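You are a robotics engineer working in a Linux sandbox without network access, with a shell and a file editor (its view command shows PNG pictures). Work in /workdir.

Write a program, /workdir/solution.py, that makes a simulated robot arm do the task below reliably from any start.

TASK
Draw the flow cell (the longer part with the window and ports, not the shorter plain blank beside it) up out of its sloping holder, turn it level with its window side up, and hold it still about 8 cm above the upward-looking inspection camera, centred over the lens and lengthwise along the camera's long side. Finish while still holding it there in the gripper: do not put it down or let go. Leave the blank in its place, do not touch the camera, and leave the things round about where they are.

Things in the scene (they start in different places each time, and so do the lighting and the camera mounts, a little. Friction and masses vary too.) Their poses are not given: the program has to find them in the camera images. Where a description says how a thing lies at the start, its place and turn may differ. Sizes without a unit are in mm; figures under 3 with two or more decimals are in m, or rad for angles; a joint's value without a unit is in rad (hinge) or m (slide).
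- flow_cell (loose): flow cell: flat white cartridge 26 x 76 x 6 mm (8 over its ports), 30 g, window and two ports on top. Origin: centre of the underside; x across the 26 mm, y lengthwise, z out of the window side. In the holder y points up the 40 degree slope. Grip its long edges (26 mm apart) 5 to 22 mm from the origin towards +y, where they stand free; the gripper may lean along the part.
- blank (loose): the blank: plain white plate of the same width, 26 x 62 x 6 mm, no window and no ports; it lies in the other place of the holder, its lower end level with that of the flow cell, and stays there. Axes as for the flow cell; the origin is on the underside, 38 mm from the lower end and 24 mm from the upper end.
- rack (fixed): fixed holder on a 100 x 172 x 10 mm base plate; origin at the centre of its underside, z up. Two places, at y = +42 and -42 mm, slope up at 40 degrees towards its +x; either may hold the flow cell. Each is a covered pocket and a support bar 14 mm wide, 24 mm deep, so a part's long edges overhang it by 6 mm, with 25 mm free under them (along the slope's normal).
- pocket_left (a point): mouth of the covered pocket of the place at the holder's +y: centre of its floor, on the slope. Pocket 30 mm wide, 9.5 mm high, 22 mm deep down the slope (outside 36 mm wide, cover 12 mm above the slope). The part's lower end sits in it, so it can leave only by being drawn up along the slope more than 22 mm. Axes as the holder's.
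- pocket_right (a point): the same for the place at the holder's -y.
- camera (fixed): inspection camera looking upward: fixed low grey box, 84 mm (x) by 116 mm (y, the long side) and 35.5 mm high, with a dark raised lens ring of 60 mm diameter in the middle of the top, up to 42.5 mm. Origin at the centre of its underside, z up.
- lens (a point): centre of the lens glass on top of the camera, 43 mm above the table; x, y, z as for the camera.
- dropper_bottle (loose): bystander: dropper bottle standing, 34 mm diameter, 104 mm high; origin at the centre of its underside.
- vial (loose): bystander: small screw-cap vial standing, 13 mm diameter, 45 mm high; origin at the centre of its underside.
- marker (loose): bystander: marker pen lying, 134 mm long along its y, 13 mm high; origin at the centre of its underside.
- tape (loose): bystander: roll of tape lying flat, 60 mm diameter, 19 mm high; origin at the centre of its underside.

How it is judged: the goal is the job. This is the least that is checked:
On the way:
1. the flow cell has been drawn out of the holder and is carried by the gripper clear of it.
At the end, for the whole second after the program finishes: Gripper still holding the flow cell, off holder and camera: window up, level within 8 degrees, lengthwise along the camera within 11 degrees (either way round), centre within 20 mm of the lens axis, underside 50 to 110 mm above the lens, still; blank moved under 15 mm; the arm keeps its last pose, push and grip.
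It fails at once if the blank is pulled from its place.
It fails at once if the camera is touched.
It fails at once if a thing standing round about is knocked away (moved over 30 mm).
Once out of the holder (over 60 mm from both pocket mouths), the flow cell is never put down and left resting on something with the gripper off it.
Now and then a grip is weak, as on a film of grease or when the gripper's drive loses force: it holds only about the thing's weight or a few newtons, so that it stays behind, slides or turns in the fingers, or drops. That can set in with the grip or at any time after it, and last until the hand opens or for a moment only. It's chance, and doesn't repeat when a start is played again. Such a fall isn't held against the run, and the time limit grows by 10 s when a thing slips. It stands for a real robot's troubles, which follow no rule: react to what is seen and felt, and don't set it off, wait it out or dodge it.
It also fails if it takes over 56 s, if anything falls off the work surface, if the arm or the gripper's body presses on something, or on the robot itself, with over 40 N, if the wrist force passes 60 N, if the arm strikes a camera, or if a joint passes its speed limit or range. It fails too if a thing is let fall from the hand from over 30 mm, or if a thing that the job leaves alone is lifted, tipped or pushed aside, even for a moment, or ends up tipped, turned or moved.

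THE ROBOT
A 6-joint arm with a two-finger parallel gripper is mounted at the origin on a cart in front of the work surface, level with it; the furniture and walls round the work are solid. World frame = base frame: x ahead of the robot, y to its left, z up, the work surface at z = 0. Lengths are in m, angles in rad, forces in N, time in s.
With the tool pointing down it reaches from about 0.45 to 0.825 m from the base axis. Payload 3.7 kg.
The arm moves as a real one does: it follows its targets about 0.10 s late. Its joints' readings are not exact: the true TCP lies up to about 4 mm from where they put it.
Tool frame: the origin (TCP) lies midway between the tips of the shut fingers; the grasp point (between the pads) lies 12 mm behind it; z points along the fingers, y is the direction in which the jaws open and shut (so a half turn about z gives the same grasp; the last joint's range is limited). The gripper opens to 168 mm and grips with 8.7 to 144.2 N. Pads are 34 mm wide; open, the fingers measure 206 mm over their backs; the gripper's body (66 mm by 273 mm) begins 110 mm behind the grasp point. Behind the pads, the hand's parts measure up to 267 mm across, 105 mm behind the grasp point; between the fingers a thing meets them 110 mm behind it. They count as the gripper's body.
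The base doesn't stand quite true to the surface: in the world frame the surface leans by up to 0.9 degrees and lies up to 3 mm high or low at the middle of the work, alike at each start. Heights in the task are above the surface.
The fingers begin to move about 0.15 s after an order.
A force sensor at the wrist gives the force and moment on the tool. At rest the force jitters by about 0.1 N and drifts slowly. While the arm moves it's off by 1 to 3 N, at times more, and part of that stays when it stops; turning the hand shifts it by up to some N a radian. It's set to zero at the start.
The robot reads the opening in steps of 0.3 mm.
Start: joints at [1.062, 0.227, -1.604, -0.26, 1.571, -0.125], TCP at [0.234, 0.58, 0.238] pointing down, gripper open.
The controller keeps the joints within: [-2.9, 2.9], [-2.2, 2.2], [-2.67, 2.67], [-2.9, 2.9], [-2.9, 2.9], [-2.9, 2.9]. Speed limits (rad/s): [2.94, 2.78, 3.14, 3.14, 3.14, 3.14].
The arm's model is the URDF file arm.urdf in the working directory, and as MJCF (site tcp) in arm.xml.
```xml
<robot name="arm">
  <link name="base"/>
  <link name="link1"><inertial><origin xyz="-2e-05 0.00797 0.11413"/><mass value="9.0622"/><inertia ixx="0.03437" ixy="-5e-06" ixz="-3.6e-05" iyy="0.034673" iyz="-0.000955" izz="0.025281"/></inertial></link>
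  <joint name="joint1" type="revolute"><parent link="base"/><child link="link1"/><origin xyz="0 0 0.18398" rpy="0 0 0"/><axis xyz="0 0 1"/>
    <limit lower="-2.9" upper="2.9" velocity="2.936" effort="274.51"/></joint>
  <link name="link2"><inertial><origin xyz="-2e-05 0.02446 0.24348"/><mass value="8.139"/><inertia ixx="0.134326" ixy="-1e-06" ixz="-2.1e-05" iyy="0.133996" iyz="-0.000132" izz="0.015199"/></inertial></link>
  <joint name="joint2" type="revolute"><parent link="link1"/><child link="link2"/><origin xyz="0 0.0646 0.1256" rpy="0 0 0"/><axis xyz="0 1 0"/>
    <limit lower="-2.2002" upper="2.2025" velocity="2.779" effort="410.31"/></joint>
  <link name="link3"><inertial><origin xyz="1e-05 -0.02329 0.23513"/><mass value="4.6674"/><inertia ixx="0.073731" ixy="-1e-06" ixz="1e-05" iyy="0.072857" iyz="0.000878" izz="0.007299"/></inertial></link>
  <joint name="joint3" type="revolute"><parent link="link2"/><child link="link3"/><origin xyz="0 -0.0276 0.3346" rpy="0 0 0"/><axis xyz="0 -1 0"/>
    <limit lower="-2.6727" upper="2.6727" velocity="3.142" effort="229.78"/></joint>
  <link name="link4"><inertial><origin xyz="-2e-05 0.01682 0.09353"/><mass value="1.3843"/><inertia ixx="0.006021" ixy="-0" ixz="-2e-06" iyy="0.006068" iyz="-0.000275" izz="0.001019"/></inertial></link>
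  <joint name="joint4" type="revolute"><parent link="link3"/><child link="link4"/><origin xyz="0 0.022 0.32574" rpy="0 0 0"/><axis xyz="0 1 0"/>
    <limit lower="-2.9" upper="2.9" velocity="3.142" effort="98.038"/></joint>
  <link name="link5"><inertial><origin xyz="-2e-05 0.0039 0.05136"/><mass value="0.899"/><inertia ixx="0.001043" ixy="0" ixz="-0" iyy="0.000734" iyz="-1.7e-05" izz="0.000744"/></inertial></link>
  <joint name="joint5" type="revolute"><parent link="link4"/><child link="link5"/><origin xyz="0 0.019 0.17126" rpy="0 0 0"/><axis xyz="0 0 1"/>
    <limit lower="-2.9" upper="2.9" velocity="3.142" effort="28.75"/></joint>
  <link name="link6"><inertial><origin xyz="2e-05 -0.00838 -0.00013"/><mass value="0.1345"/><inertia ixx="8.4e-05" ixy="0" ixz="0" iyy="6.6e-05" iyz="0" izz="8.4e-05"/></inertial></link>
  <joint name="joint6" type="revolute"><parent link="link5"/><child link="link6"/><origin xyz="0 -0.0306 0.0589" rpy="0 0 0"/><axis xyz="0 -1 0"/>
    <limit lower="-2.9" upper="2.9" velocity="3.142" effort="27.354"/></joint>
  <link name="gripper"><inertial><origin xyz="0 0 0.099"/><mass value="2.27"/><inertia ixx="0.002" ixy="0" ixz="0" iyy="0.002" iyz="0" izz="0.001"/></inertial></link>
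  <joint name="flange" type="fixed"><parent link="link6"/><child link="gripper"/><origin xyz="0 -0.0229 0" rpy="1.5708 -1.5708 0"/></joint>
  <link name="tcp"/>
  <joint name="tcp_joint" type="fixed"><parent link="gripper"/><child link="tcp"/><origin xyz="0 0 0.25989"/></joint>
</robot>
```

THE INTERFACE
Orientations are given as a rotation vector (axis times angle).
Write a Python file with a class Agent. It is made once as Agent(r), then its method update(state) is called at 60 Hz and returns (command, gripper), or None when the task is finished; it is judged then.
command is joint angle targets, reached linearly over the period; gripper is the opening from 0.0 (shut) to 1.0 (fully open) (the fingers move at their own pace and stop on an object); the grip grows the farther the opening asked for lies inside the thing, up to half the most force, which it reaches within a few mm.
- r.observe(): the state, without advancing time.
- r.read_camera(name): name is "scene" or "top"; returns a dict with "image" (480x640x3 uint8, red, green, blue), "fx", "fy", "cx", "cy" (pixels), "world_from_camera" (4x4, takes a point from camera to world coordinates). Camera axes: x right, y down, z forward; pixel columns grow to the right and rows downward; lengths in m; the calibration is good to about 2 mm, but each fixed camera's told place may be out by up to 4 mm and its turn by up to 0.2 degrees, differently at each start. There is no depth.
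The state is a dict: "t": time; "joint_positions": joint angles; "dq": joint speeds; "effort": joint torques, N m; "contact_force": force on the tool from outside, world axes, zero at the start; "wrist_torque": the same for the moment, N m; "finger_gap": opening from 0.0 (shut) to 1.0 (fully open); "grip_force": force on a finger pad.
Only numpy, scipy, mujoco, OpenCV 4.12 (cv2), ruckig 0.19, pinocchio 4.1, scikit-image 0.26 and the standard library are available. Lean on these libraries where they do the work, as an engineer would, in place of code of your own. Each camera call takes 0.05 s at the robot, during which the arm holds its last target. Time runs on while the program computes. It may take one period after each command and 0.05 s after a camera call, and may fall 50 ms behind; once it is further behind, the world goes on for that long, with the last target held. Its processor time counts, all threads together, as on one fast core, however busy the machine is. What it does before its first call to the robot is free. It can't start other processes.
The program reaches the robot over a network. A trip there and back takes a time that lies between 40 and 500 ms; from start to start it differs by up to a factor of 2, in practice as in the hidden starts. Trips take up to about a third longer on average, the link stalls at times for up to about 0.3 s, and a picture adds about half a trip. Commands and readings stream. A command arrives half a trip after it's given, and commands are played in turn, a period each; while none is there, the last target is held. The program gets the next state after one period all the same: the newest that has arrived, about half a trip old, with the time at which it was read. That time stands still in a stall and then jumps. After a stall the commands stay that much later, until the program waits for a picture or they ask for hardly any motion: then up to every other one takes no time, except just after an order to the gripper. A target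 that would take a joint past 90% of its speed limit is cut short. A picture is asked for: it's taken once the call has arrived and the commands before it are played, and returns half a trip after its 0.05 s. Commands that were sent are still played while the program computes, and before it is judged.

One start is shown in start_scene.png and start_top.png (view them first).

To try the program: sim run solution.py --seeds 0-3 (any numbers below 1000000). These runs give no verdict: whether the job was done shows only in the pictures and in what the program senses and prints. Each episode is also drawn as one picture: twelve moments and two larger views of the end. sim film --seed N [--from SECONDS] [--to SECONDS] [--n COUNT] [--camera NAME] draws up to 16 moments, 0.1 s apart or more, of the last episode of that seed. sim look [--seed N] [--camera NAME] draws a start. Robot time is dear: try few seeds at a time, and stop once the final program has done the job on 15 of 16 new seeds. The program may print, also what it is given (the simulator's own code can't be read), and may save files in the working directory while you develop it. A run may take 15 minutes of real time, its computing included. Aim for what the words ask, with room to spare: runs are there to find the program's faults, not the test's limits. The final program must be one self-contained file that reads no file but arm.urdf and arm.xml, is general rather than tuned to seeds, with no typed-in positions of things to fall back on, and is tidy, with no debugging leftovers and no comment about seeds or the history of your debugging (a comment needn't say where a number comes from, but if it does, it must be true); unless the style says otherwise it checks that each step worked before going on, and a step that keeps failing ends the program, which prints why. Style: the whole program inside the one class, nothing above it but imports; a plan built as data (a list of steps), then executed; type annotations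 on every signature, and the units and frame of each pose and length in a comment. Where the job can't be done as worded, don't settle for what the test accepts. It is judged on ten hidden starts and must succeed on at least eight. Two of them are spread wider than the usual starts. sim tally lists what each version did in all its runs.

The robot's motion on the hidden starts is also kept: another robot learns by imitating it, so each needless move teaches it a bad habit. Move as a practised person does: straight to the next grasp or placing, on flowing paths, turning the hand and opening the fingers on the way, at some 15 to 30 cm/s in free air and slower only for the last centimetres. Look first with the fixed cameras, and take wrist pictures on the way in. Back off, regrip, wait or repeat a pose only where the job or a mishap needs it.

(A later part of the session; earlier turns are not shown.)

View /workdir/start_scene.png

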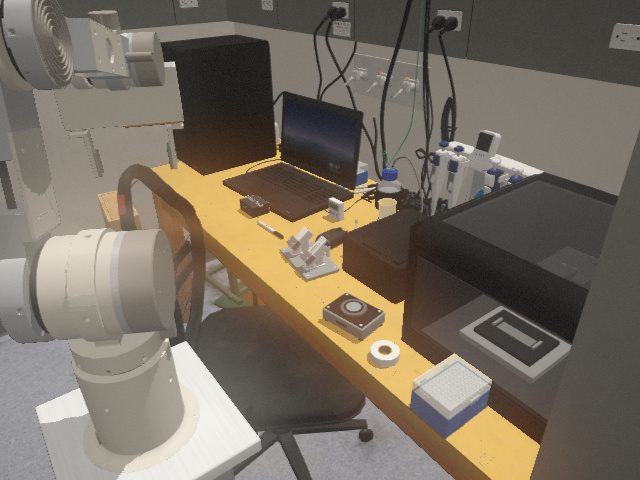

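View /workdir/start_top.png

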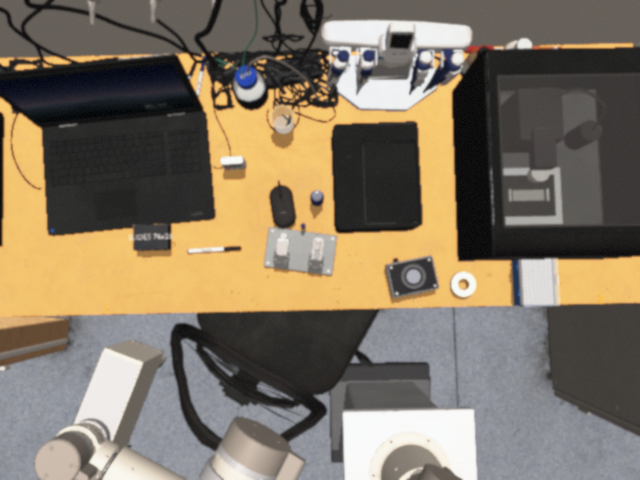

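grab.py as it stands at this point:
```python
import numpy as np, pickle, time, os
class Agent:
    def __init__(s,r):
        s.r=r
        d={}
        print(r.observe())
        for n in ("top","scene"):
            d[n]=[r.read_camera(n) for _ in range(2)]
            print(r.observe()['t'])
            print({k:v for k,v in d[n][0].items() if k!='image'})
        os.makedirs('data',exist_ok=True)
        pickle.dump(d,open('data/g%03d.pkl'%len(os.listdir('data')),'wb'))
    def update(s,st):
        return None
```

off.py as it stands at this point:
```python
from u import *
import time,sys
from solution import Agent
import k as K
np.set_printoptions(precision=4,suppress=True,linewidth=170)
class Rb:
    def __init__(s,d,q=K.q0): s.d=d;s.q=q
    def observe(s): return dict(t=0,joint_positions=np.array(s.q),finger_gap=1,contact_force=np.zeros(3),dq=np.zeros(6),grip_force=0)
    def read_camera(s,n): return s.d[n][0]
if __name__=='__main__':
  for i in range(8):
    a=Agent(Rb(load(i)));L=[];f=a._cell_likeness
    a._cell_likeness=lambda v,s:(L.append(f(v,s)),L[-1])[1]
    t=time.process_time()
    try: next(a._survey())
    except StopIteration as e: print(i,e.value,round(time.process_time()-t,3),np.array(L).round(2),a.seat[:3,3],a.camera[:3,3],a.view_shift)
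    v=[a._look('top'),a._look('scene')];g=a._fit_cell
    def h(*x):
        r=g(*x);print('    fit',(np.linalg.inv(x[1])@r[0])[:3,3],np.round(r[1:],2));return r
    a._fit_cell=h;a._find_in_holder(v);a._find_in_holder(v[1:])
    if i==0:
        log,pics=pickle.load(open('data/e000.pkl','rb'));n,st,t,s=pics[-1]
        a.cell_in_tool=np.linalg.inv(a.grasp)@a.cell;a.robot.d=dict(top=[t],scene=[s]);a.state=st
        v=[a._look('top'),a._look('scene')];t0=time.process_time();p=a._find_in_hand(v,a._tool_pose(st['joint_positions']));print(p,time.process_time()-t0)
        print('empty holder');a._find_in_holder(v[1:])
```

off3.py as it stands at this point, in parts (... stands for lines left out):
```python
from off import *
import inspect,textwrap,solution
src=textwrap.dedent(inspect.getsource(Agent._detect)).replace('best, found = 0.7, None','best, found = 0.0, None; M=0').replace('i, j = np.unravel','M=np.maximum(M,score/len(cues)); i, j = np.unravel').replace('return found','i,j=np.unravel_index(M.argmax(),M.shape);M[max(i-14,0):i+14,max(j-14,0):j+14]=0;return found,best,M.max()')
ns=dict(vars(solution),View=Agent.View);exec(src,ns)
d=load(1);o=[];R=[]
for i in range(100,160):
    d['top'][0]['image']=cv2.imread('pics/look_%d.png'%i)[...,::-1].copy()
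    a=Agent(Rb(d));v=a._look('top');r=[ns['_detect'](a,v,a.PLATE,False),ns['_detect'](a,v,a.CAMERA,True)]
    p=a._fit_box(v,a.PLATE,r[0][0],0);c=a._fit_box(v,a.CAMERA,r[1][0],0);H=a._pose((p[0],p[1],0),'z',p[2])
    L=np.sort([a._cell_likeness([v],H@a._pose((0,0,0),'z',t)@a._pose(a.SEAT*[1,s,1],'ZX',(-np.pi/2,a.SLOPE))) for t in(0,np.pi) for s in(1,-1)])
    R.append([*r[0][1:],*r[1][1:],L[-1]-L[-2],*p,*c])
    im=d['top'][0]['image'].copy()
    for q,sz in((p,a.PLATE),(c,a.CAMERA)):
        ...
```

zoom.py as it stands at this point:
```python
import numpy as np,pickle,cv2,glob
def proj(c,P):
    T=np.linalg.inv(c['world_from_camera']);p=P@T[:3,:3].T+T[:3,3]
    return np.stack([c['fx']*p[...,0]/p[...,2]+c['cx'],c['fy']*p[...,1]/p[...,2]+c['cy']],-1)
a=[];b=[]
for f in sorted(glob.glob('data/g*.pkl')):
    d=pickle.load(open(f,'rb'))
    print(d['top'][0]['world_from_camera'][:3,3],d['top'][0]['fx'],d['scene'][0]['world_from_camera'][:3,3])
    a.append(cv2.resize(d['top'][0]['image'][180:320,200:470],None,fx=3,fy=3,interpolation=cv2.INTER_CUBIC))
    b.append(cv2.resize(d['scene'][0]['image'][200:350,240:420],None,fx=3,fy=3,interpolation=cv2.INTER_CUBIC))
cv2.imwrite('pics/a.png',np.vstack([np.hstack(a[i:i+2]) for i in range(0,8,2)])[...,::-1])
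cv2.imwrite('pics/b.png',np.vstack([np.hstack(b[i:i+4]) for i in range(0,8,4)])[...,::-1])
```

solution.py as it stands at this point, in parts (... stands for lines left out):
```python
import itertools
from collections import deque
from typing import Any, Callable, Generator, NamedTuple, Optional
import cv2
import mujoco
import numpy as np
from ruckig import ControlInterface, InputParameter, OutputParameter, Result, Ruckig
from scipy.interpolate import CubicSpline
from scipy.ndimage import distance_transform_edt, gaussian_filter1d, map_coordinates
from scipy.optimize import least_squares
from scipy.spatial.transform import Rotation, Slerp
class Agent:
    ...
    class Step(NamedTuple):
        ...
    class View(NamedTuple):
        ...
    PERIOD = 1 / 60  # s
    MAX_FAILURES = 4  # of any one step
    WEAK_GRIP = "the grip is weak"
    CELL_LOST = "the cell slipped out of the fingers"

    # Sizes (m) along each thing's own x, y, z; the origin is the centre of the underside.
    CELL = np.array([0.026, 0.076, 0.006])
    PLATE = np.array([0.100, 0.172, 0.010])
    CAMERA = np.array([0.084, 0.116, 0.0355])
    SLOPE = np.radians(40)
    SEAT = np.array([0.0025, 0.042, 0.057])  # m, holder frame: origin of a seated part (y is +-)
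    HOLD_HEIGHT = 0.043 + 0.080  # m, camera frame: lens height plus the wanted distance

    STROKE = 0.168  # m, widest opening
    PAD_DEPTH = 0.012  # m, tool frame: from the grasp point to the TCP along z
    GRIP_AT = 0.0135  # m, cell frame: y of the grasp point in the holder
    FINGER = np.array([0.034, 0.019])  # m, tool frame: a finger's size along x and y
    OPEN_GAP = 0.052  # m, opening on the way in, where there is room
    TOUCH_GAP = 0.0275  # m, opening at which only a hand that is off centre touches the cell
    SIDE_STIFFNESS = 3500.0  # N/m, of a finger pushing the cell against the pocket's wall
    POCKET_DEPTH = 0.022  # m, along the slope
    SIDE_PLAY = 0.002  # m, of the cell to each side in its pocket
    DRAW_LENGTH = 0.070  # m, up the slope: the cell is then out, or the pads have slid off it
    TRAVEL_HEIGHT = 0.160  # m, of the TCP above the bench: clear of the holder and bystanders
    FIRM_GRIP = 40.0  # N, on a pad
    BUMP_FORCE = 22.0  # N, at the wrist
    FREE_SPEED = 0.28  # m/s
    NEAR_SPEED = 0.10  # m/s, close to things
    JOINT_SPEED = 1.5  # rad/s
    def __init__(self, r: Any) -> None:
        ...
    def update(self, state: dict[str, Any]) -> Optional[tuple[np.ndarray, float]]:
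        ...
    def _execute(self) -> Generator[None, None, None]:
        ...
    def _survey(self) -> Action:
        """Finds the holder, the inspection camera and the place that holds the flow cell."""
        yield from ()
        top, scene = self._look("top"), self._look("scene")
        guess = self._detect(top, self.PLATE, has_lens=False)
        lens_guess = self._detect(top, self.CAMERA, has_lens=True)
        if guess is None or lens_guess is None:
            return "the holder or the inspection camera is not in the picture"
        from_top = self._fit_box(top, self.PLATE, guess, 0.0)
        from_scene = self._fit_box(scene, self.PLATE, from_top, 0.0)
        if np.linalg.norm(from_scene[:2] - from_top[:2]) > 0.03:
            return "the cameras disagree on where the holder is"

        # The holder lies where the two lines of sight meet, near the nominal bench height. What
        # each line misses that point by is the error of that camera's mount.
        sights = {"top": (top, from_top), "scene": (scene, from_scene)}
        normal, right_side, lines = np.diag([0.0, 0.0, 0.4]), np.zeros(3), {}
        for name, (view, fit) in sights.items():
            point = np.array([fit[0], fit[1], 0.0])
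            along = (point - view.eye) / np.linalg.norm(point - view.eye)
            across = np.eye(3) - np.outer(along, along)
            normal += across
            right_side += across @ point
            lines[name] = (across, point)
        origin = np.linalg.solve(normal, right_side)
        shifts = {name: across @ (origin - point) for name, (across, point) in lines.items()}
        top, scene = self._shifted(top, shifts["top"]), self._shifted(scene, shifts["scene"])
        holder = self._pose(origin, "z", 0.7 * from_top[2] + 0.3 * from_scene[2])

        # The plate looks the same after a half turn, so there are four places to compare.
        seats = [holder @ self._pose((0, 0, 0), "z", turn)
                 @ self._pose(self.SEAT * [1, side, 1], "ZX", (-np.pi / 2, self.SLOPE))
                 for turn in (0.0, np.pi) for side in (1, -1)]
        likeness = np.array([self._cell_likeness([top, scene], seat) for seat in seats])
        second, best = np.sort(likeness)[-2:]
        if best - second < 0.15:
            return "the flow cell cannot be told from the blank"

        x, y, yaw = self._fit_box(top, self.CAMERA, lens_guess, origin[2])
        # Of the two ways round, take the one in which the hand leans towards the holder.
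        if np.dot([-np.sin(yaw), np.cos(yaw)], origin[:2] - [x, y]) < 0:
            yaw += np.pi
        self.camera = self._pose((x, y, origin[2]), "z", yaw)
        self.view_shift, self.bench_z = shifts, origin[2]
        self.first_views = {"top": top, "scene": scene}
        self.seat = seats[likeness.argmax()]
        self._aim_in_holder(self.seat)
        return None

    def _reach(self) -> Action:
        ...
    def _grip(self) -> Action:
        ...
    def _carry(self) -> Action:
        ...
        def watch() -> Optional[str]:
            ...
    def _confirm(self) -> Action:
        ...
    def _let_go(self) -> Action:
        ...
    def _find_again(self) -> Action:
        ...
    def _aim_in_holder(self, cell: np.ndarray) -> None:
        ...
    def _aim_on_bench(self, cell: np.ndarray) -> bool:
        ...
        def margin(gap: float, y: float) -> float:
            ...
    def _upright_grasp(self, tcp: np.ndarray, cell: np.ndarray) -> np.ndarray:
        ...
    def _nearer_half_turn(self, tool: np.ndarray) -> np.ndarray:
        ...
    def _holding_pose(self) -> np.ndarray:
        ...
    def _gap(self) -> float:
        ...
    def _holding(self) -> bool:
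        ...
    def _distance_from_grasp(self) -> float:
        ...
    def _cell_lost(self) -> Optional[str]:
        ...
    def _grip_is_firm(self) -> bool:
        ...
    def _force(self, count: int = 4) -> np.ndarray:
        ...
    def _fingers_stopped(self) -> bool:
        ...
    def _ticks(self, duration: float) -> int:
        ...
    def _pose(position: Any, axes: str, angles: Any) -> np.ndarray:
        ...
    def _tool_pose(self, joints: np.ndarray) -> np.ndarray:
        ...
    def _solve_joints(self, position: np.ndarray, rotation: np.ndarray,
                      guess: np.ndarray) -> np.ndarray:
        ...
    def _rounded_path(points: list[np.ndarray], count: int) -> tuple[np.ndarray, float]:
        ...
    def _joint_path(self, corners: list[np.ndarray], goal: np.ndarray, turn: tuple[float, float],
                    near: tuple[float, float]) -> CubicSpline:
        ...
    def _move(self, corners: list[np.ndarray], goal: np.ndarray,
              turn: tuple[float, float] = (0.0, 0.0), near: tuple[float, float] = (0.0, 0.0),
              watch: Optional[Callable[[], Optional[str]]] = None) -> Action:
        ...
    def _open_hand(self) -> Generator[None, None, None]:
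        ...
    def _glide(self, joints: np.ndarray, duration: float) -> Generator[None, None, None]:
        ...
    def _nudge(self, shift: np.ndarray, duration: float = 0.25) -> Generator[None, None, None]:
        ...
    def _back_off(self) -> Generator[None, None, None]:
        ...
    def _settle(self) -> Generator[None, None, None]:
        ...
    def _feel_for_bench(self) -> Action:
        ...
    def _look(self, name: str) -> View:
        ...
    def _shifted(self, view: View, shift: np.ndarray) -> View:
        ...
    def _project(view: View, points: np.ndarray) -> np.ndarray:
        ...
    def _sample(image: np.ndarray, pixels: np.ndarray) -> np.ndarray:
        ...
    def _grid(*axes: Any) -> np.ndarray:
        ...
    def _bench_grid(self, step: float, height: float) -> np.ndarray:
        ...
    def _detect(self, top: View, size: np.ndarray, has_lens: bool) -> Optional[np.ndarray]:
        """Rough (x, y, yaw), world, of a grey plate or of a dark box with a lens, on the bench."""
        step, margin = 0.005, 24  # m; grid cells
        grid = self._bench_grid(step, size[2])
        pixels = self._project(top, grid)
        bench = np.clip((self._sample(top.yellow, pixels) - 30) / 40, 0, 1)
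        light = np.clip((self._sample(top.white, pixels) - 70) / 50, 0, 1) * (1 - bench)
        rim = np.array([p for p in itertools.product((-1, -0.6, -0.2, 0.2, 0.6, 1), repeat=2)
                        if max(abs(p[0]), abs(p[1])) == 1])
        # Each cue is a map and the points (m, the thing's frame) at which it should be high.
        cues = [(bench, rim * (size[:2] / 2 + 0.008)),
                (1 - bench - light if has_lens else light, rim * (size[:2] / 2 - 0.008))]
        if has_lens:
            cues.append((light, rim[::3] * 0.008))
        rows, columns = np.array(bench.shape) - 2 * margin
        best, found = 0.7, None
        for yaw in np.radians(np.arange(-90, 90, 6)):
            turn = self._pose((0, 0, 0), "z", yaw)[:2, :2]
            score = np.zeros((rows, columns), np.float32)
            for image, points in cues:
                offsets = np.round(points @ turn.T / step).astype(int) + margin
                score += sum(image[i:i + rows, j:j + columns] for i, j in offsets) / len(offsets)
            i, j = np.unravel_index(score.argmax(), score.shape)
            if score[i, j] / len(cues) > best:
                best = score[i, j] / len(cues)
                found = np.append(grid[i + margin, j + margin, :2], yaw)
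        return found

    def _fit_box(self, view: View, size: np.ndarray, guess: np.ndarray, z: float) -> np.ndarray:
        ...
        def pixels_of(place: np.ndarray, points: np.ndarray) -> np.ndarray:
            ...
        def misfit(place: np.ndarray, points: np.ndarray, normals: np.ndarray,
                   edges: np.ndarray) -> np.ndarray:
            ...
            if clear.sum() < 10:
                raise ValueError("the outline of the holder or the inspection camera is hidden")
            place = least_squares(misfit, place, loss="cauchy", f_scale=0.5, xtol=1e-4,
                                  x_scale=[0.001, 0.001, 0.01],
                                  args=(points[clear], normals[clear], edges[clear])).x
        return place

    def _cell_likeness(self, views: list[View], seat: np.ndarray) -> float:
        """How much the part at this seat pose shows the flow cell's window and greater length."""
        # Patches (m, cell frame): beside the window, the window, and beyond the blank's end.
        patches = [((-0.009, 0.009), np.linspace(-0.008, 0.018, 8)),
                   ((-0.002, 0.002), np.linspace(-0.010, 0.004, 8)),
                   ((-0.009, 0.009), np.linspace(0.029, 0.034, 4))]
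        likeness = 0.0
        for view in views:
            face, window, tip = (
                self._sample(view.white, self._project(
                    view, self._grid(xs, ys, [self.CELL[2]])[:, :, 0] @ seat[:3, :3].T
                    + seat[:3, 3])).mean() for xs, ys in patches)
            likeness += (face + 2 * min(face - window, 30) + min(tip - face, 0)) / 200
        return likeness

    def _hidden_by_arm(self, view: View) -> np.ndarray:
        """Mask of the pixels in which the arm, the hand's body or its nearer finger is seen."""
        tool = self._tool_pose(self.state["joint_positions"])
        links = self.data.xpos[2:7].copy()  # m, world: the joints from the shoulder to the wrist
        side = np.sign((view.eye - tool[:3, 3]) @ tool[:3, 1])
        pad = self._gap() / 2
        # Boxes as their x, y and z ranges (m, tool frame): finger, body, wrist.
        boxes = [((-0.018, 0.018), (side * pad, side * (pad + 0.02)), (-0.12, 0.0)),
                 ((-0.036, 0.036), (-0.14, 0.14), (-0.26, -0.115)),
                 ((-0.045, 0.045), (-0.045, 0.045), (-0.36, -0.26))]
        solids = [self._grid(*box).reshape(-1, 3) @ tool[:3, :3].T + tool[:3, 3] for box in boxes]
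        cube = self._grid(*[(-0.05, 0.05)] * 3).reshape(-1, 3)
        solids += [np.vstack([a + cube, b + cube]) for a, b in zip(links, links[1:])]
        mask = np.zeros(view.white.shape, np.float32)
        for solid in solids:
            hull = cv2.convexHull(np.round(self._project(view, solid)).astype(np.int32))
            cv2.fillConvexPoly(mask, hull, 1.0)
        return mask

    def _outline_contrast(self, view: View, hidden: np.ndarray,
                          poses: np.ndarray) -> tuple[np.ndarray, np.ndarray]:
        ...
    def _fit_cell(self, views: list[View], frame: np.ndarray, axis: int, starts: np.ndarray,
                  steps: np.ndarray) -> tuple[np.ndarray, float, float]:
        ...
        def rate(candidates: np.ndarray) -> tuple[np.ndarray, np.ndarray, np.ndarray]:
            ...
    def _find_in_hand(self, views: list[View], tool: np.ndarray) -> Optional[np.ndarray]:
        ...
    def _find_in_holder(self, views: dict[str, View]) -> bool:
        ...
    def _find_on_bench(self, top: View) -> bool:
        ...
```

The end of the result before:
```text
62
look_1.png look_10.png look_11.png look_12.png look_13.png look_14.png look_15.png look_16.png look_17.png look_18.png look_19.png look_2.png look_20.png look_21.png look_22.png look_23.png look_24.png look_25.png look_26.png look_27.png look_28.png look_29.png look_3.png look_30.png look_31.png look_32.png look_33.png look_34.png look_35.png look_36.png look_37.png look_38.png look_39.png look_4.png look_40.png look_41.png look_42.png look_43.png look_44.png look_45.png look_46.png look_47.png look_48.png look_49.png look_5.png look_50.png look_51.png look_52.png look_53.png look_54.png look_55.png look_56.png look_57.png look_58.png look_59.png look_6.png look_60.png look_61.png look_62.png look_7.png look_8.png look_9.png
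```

```bash
cd /workdir; sed -i 's/range(100,160)/range(3,63)/' off3.py; python3 off3.py
```

View /workdir/pics/a.png

```text
rack best/2nd, cam best/2nd, margin, rack xyz, cam xyz
[ 0.9295  0.6455  0.7423  0.6624  0.014   0.4467  0.1211 -0.4233  0.4196 -0.0661 -0.2595]
[1.     0.763  0.9785 0.7185 0.6205 0.5486 0.4292 0.4854 0.5033 0.1472 0.2936]
0.23508119583129883 0.052729129791259766
```

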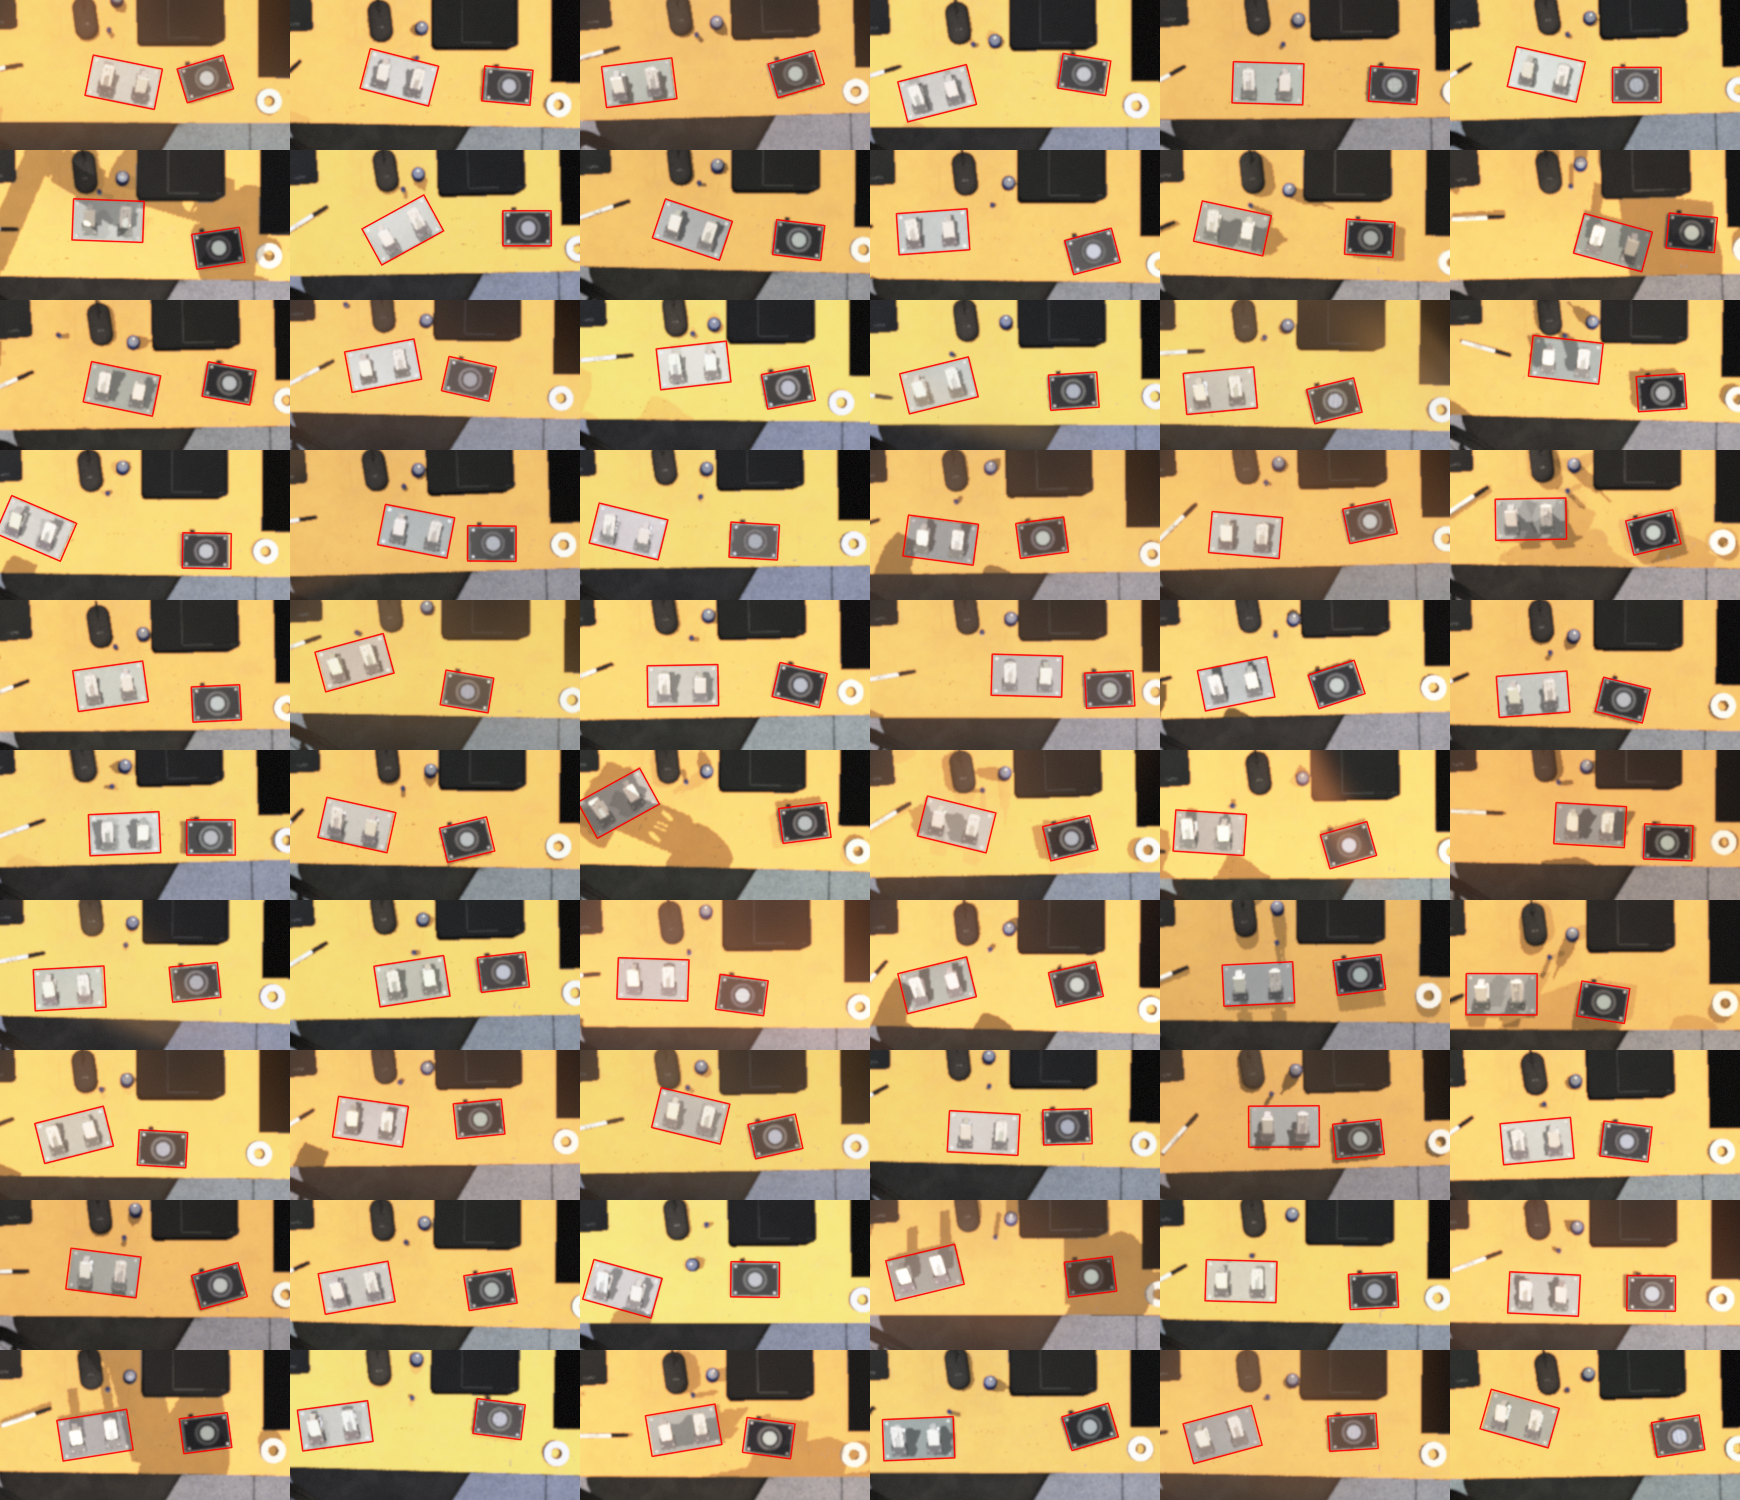

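```bash
cd /workdir; for s in 106 111 132 140 152 118; do sim run grab.py --seeds $s | grep seed; done; ls data | grep ^g | tail -7
python3 - <<'E'
s=open('solution.py').read()
def rep(a,b):
    global s
    assert s.count(a)==1,(s.count(a),a);s=s.replace(a,b)
def between(a,b,new):
    global s
    i=s.index(a);j=s.index(b,i) if b else len(s);s=s[:i]+new+s[j:]
between('        light = np.clip(','        rim = ','''        white = self._sample(top.white, pixels)
        light = np.clip((white - 60) / 50, 0, 1) * (1 - bench)
        dark = np.clip((160 - white) / 50, 0, 1) * (1 - bench)
        spot = np.clip((white - cv2.GaussianBlur(white, (0, 0), 4)) / 30, 0, 1) * (1 - bench)
''')
rep('(1 - bench - light if has_lens else light, rim','(dark if has_lens else light, rim')
rep('cues.append((light, rim','cues.append((spot, rim')
rep('best, found = 0.7, None','best, found = 0.4, None')
rep('score = np.zeros((rows, columns), np.float32)','score = np.ones((rows, columns), np.float32)')
rep('score += sum(','score *= sum(')
rep('''            if score[i, j] / len(cues) > best:
                best = score[i, j] / len(cues)
''','''            if score[i, j] > best:
                best = score[i, j]
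''')
between('    def _cell_likeness','    def _hidden_by_arm','''    def _seat_cues(self, views: list[View], seat: np.ndarray) -> tuple[float, float]:
        """Evidence that a part, and that the flow cell in particular, lies at this seat pose.

        Neighbouring patches are compared by their ratio, which shadows do not change much.
        """
        def brightness(view: View, xs: tuple[float, ...], y0: float, y1: float) -> np.ndarray:
            """Log brightness at each of xs, from y0 to y1 on the face (m, cell frame)."""
            points = self._grid(xs, np.linspace(y0, y1, 7), [self.CELL[2]])[:, :, 0]
            pixels = self._project(view, points @ seat[:3, :3].T + seat[:3, 3])
            return np.log(self._sample(view.white, pixels) + 20)

        part = cell = 0.0
        for view in views:
            cover = brightness(view, (-0.008, 0.0, 0.008), -0.034, -0.024)
            left, window, right = brightness(view, (-0.009, 0.0, 0.009), -0.010, 0.004)
            part += np.mean([left, right]) - cover.mean()
            # The window is darker than both its sides; the blank ends where the cell goes on.
            cell += 2 * np.median(np.minimum(left, right) - window)
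            before_end = brightness(view, (-0.009, 0.009), 0.014, 0.020)
            beyond_end = brightness(view, (-0.009, 0.009), 0.028, 0.034)
            cell += 0.5 * np.clip(np.mean(beyond_end - before_end), -0.3, 0.0)
        return part, cell

''')
between('        # The plate looks the same','        x, y, yaw = self._fit_box','''        # The plate looks the same after a half turn, so there are two pairs of places to compare.
        seats = [[holder @ self._pose((0, 0, 0), "z", turn)
                  @ self._pose(self.SEAT * [1, side, 1], "ZX", (-np.pi / 2, self.SLOPE))
                  for side in (1, -1)] for turn in (0.0, np.pi)]
        cues = np.array([[self._seat_cues([top, scene], seat) for seat in pair] for pair in seats])
        facing = cues[:, :, 0].sum(axis=1).argmax()
        likeness = cues[facing, :, 1]
        if np.ptp(likeness) < 0.08:
            return "the flow cell cannot be told from the blank"

''')
rep('seats[likeness.argmax()]','seats[facing][likeness.argmax()]')
open('solution.py','w').write(s)
t=open('off3.py').read()
t=t.replace("0.7, None'","0.4, None'").replace("score/len(cues)","score")
i=t.index('    L=np.sort');j=t.index('    R.append')
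t=t[:i]+"    C=np.array([[a._seat_cues([v],H@a._pose((0,0,0),'z',t)@a._pose(a.SEAT*[1,s,1],'ZX',(-np.pi/2,a.SLOPE))) for s in(1,-1)] for t in(0,np.pi)]);L=np.sort(C[0,:,1]);FF.append((i+97,C[0,:,0].sum()-C[1,:,0].sum(),L[1]-L[0]))\n"+t[j:]+"\nprint(np.array(sorted(FF,key=lambda x:x[1])[:4]));print(np.array(sorted(FF,key=lambda x:x[2])[:6]))"
open('off3.py','w').write(t.replace('o=[];','o=[];FF=[];'))
E
python3 off3.py
cat > off4.py <<'E'
from off import *
np.set_printoptions(precision=2)
ds=[load(int(f[6:9])) for f in sorted(glob.glob('data/g*'))]
for f in sorted(glob.glob('data/r*'))[5:12]:
    p=pickle.load(open(f,'rb'))[1];ds.append(dict(top=[p[0][2]],scene=[p[1][2]]))
o=[]
v,u=np.meshgrid(np.arange(.05,-.045,-.0007),np.arange(-.02,.02,.0007),indexing='ij')
for d in ds:
    a=Agent(Rb(d));L=[];f=a._seat_cues
    a._seat_cues=lambda v,s:(L.append(f(v,s)),L[-1])[1]
    try: next(a._survey())
    except StopIteration as e: L=np.array(L);print(e.value,L[:2,0].sum().round(2),L[2:,0].sum().round(2),L[:2,1],(a.seat[:3,3]*1e3).round(),a.view_shift['top']*1e3)
    P=np.stack([u,v,u*0+.006],-1)@a.seat[:3,:3].T+a.seat[:3,3]
    o.append(np.vstack([a._sample(d[n][0]['image'],a._project(a.first_views[n],P)) for n in d]))
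cv2.imwrite('pics/b.png',np.hstack(o)[...,::-1])
E
python3 off4.py
```

View /workdir/pics/b.png

```text
seed 106: ran (3.37 s)
seed 111: ran (3.18 s)
seed 132: ran (3.13 s)
seed 140: ran (2.78 s)
seed 152: ran (2.71 s)
seed 118: ran (2.53 s)
g007.pkl
g029.pkl
g030.pkl
g031.pkl
g032.pkl
g033.pkl
g034.pkl
Traceback (most recent call last):
  File "/workdir/off3.py", line 10, in <module>
    C=np.array([[a._seat_cues([v],H@a._pose((0,0,0),'z',t)@a._pose(a.SEAT*[1,s,1],'ZX',(-np.pi/2,a.SLOPE))) for s in(1,-1)] for t in(0,np.pi)]);L=np.sort(C[0,:,1]);FF.append((i+97,C[0,:,0].sum()-C[1,:,0].sum(),L[1]-L[0]))
                 ~~~~~~~~~~~~^^^^^^^^^^^^^^^^^^^^^^^^^^^^^^^^^^^^^^^^^^^^^^^^^^^^^^^^^^^^^^^^^^^^^^^^^^^^^^
  File "/workdir/solution.py", line 693, in _seat_cues
    def brightness(view: View, xs: tuple[float, ...], y0: float, y1: float) -> np.ndarray:
                         ^^^^
NameError: name 'View' is not defined. Did you mean: 'self.View'?
Traceback (most recent call last):
  File "/workdir/off4.py", line 11, in <module>
    try: next(a._survey())
         ~~~~^^^^^^^^^^^^^
  File "/workdir/solution.py", line 175, in _survey
    cues = np.array([[self._seat_cues([top, scene], seat) for seat in pair] for pair in seats])
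                      ~~~~~~~~~~~~~~~^^^^^^^^^^^^^^^^^^^^
  File "/workdir/off4.py", line 10, in <lambda>
    a._seat_cues=lambda v,s:(L.append(f(v,s)),L[-1])[1]
                                      ~^^^^^
  File "/workdir/solution.py", line 693, in _seat_cues
    def brightness(view: View, xs: tuple[float, ...], y0: float, y1: float) -> np.ndarray:
                         ^^^^
NameError: name 'View' is not defined. Did you mean: 'self.View'?
```

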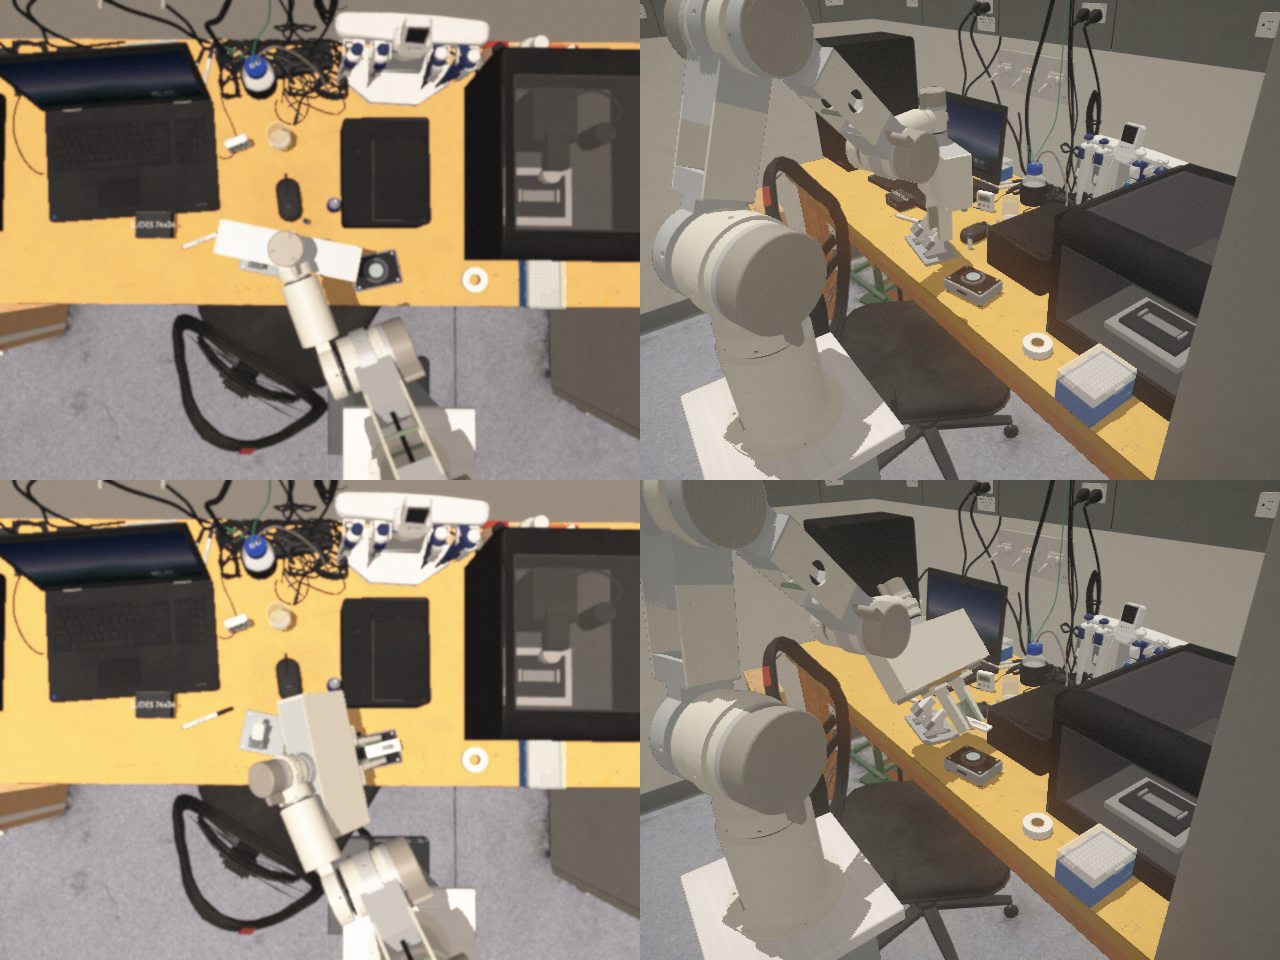

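```bash
cd /workdir; sed -i 's/def brightness(view: View, xs: tuple\[float, ...\], y0: float, y1: float) -> np.ndarray:/def brightness(view: Agent.View, xs: tuple, y0: float, y1: float) -> np.ndarray:/' solution.py; wc -l solution.py; python3 off3.py; python3 off4.py
```

View /workdir/pics/b.png

```text
840 solution.py
rack best/2nd, cam best/2nd, margin, rack xyz, cam xyz
[ 0.9013  0.3878  0.8312  0.2386  0.0009  0.4467  0.1211 -0.4233  0.4196 -0.0661 -0.2596]
[1.     0.5566 1.     0.4784 0.6601 0.5486 0.4292 0.4856 0.5032 0.1472 0.2936]
0.4434083104133606 0.45827797055244446
[[151.       0.3078   0.2381]
 [117.       0.4034   0.4356]
 [154.       0.4438   0.292 ]
 [118.       0.4896   0.1234]]
[[123.       1.1594   0.0009]
 [140.       1.4064   0.0234]
 [136.       0.5912   0.0768]
 [106.       0.5611   0.1073]
 [118.       0.4896   0.1234]
 [141.       1.2773   0.1554]]
None 1.68 0.63 [-0.42  0.47] [513. 284.  60.] [-0.53  1.18  0.06]
None 1.55 0.54 [-0.32  0.63] [541. 212.  59.] [ 2.62 -1.18  0.04]
None 1.66 0.69 [-0.35  0.48] [502. 322.  59.] [-2.62  2.17  0.19]
None 1.4 0.97 [-0.39  0.64] [506. 315.  59.] [-0.97  1.12  0.1 ]
None 1.69 0.7 [-0.31  0.47] [519. 347.  59.] [-0.33  0.8   0.09]
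None 1.81 0.92 [ 0.62 -0.44] [547. 349.  59.] [0.1  0.61 0.04]
None 1.42 0.68 [ 0.39 -0.21] [493. 320.  62.] [-0.01  1.45  0.07]
None 1.9 1.01 [-0.35  0.73] [487. 200.  58.] [-0.88  0.78  0.01]
None 1.02 0.54 [-0.26 -0.68] [539. 277.  63.] [1.   1.33 0.07]
None 1.85 0.37 [ 0.31 -0.23] [495. 182.  61.] [ 0.4   1.14 -0.07]
None 2.32 0.5 [-0.64 -0.34] [577. 376.  61.] [-0.76  1.62  0.17]
None 1.94 -0.09 [-0.18  0.06] [495. 218.  62.] [ 2.96 -0.34 -0.04]
None 1.7 0.89 [-0.38  0.51] [494. 280.  64.] [2.63 0.54 0.01]
None 1.51 0.54 [-0.81  0.56] [491. 393.  55.] [-2.69  0.9   0.11]
None 1.27 0.76 [ 0.55 -0.36] [491. 377.  60.] [1.3  0.14 0.03]
None 1.9 1.01 [-0.34  0.72] [487. 200.  58.] [-0.86  0.77  0.01]
None 1.42 0.67 [ 0.38 -0.22] [493. 320.  62.] [0.   1.44 0.07]
None 1.56 0.81 [ 0.47 -0.27] [477. 285.  61.] [ 0.95  0.72 -0.  ]
None 1.78 0.23 [ 0.1  -0.26] [481. 281.  60.] [ 0.66  0.41 -0.  ]
None 1.53 0.55 [ 0.46 -0.34] [528. 342.  60.] [-2.64  2.68  0.06]
None 1.89 0.75 [ 0.48 -0.22] [468. 394.  57.] [ 0.8  -0.43 -0.05]
```

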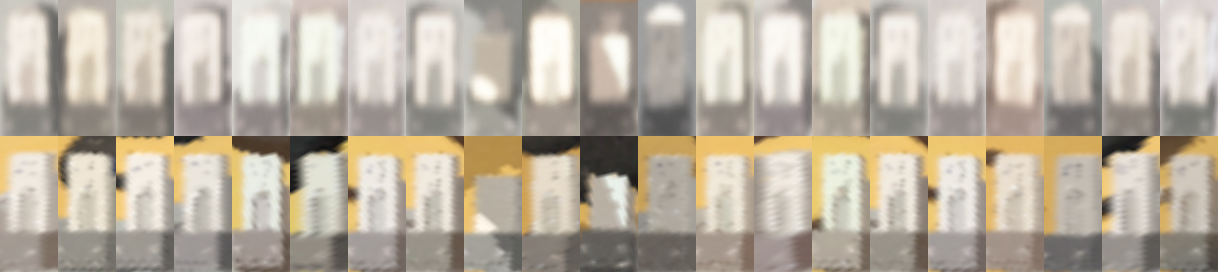

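```bash
cd /workdir; cat > off5.py <<'E'
from off import *
ds=[load(i) for i in (29,30,31,32,34,4)]
o=[]
v,u=np.meshgrid(np.arange(.052,-.04,-.0003),np.arange(-.021,.021,.0003),indexing='ij')
for d in ds:
    a=Agent(Rb(d));L=[];f=a._seat_cues
    a._seat_cues=lambda v,s:(L.append(s),f(v,s))[1]
    try: next(a._survey())
    except StopIteration as e: pass
    for s in L[:2]:
        P=np.stack([u,v,u*0+.006],-1)@s[:3,:3].T+s[:3,3]
        o.append(np.vstack([cv2.remap(d[n][0]['image'],a._project(a.first_views[n],P).astype(np.float32),None,cv2.INTER_CUBIC) for n in d]))
cv2.imwrite('pics/b.png',np.hstack(o)[...,::-1])
E
python3 off5.py
```

View /workdir/pics/b.png

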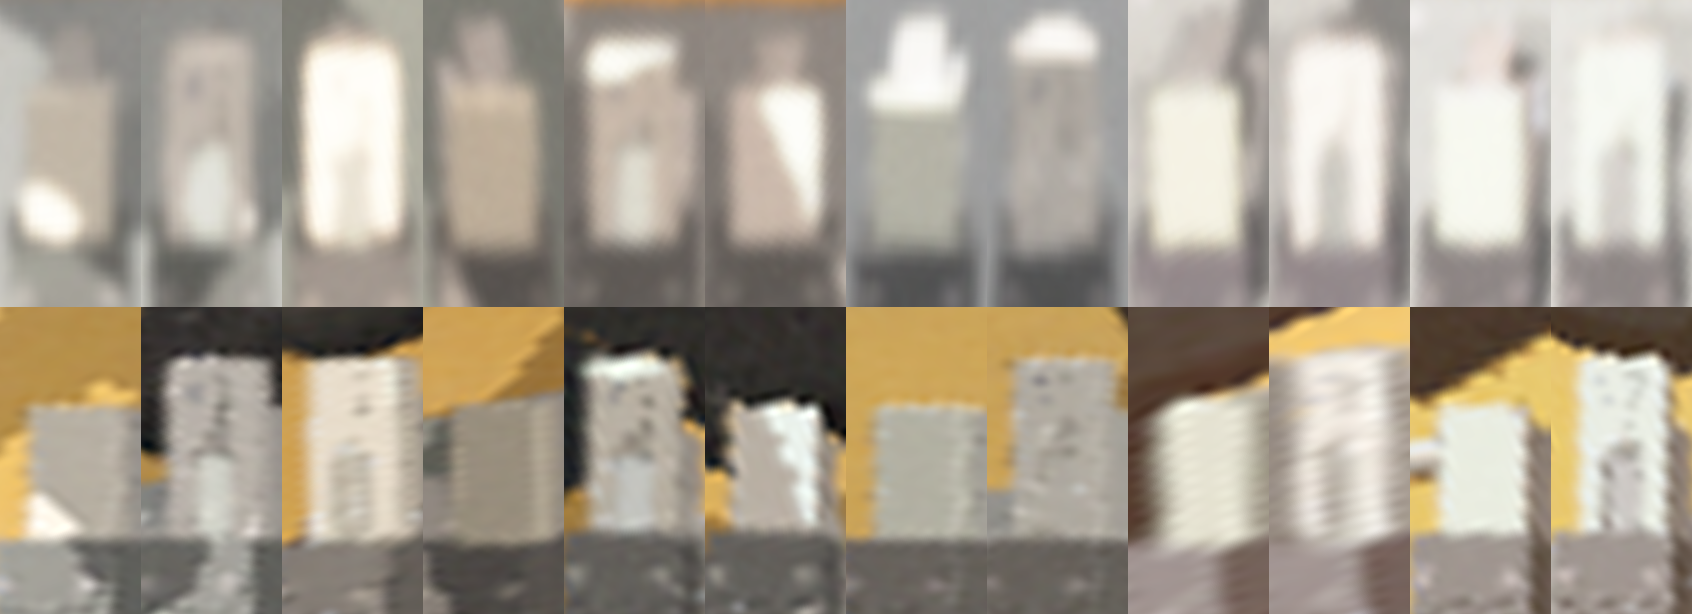

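```bash
cd /workdir; python3 - <<'E'
s=open('solution.py').read()
def between(a,b,new):
    global s
    i=s.index(a);j=s.index(b,i) if b else len(s);s=s[:i]+new+s[j:]
between('    def _seat_cues','    def _hidden_by_arm','''    def _seat_cues(self, top: View, scene: View, seat: np.ndarray) -> tuple[float, float]:
        """Evidence that a part, and that the flow cell in particular, lies at this seat pose.

        Neighbouring patches are compared by their ratio, which shadows do not change much.
        """
        def level(view: Agent.View, xs: Any, y0: float, y1: float) -> np.ndarray:
            """Log paleness at each of xs, from y0 to y1 on the face (m, cell frame)."""
            points = self._grid(xs, np.linspace(y0, y1, 7), [self.CELL[2]])[:, :, 0]
            pixels = self._project(view, points @ seat[:3, :3].T + seat[:3, 3])
            return np.log(np.maximum(self._sample(view.pale, pixels), 0) + 20)

        def ends_at(y: float) -> float:
            """How clearly the side view shows background beyond y (m, cell frame)."""
            lanes = np.linspace(-0.008, 0.008, 7)
            drop = level(scene, lanes, y - 0.008, y - 0.004) - level(scene, lanes, y + 0.004, y + 0.008)
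            return float(np.clip(drop, 0.0, 1.0).mean())

        cell_end, blank_end = ends_at(self.CELL[1] / 2), ends_at(self.BLANK_END)
        part, cell = max(cell_end, blank_end), cell_end - blank_end
        for view in (top, scene):
            left, window, right = level(view, (-0.009, 0.0, 0.009), -0.010, 0.004)
            part += np.mean([left, right]) - level(view, (-0.008, 0, 0.008), -0.034, -0.024).mean()
            # The window is darker than both its sides in the light, and brighter in shadow.
            stands_out = np.maximum(np.minimum(left, right) - window, window - np.maximum(left, right))
            cell += 2 * np.clip(np.median(stands_out), 0.0, 0.15)
        return part, cell

''')
s=s.replace('self._seat_cues([top, scene], seat)','self._seat_cues(top, scene, seat)').replace('np.ptp(likeness) < 0.08','np.ptp(likeness) < 0.2')
s=s.replace('''    SLOPE = np''','''    BLANK_END = 0.024  # m, cell frame: y at which the blank ends
    SLOPE = np''')
open('solution.py','w').write(s)
E
sed -i 's/lambda v,s:(L.append(f(v,s))/lambda v,w,s:(L.append(f(v,w,s))/' off4.py; python3 off4.py
for i in $(seq 100 159); do sim look --seed $i --camera scene >/dev/null; done
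cat > off6.py <<'E'
from off import *
import inspect,textwrap,solution
ns=dict(vars(solution),View=Agent.View);exec(textwrap.dedent(inspect.getsource(Agent._detect)).replace('0.4, None','0.0, None'),ns)
d=load(1);o=[];F=[]
v_,u_=np.meshgrid(np.arange(.05,-.03,-.0008),np.arange(-.018,.018,.0008),indexing='ij')
for i in range(60):
    for n,k in(('top',3),('scene',63)):d[n][0]['image']=cv2.imread('pics/look_%d.png'%(i+k))[...,::-1].copy()
    a=Agent(Rb(d));t,s=a._look('top'),a._look('scene')
    p=a._fit_box(t,a.PLATE,a._detect(t,a.PLATE,False),0)
    g=a._bench_grid;a._bench_grid=lambda st,h:a._grid(np.arange(p[0]-.2,p[0]+.2,st),np.arange(p[1]-.22,p[1]+.22,st),[h])[:,:,0]
    q=ns['_detect'](a,s,a.PLATE,False);q[2]=p[2];q=a._fit_box(s,a.PLATE,a._fit_box(s,a.PLATE,q,0),0)
    s=a._shifted(s,np.r_[p[:2]-q[:2],0]);H=a._pose((p[0],p[1],0),'z',p[2])
    S=[[H@a._pose((0,0,0),'z',T)@a._pose(a.SEAT*[1,k,1],'ZX',(-np.pi/2,a.SLOPE)) for k in(1,-1)] for T in(0,np.pi)]
    C=np.array([[a._seat_cues(t,s,x) for x in r] for r in S]);F.append((i+100,C[0,:,0].sum()-C[1,:,0].sum(),np.ptp(C[0,:,1]),(q[2]-p[2])*57))
    se=S[0][C[0,:,1].argmax()];P=np.stack([u_,v_,u_*0+.006],-1)@se[:3,:3].T+se[:3,3]
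    o.append(np.vstack([a._sample(d[n][0]['image'],a._project(w,P)) for n,w in(('top',t),('scene',s))]))
print(np.array(sorted(F,key=lambda x:x[1])[:4]));print(np.array(sorted(F,key=lambda x:x[2])[:6]))
cv2.imwrite('pics/a.png',np.vstack([np.hstack(o[:30]),np.hstack(o[30:])])[...,::-1])
E
python3 off6.py
```

View /workdir/pics/a.png

View /workdir/pics/b.png

```text
None 3.69 1.23 [-0.94  1.53] [513. 284.  60.] [-0.53  1.18  0.06]
None 3.39 1.88 [-0.9   1.54] [541. 212.  59.] [ 2.62 -1.18  0.04]
None 3.64 2.17 [0.84 1.49] [502. 322.  59.] [-2.62  2.17  0.19]
None 3.29 1.86 [-0.99  1.58] [506. 315.  59.] [-0.97  1.12  0.1 ]
None 3.75 1.91 [-0.98  1.44] [519. 347.  59.] [-0.33  0.8   0.09]
None 3.95 1.33 [ 1.49 -0.94] [547. 349.  59.] [0.1  0.61 0.04]
None 3.43 2.35 [ 1.38 -0.96] [493. 320.  62.] [-0.01  1.45  0.07]
None 3.97 2.29 [-0.92  1.55] [487. 200.  58.] [-0.88  0.78  0.01]
None 2.9 1.44 [-0.94  1.57] [538. 193.  63.] [1.   1.33 0.07]
None 3.72 0.76 [ 1.32 -0.88] [495. 182.  61.] [ 0.4   1.14 -0.07]
None 4.26 1.91 [ 1.6  -0.98] [534. 448.  61.] [-0.76  1.62  0.17]
None 3.85 1.17 [-0.98  1.03] [495. 218.  62.] [ 2.96 -0.34 -0.04]
None 3.78 1.8 [-0.96  1.53] [494. 280.  64.] [2.63 0.54 0.01]
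None 3.49 0.77 [-0.97  1.53] [491. 393.  55.] [-2.69  0.9   0.11]
None 3.35 2.4 [ 1.53 -0.99] [491. 377.  60.] [1.3  0.14 0.03]
None 3.97 2.27 [-0.94  1.56] [487. 200.  58.] [-0.86  0.77  0.01]
None 3.43 2.3 [ 1.36 -0.96] [493. 320.  62.] [0.   1.44 0.07]
None 3.69 2.28 [ 1.48 -0.97] [477. 285.  61.] [ 0.95  0.72 -0.  ]
None 3.54 0.94 [ 1.05 -0.99] [481. 281.  60.] [ 0.66  0.41 -0.  ]
None 3.53 0.87 [ 1.47 -0.97] [528. 342.  60.] [-2.64  2.68  0.06]
None 3.87 2.13 [ 1.5  -0.96] [468. 394.  57.] [ 0.8  -0.43 -0.05]
[[142.       0.4053   2.3017   0.2628]
 [139.       0.4396   0.8757   5.2494]
 [125.       0.5513   2.3886   1.1128]
 [151.       0.6912   2.0435   1.6223]]
[[111.       2.7658   0.5981  -0.7438]
 [116.       0.9979   0.6841  -0.0793]
 [139.       0.4396   0.8757   5.2494]
 [117.       1.3506   1.7607   3.5644]
 [146.       2.155    1.7668  -2.1755]
 [153.       1.5511   1.8025   2.8722]]
```

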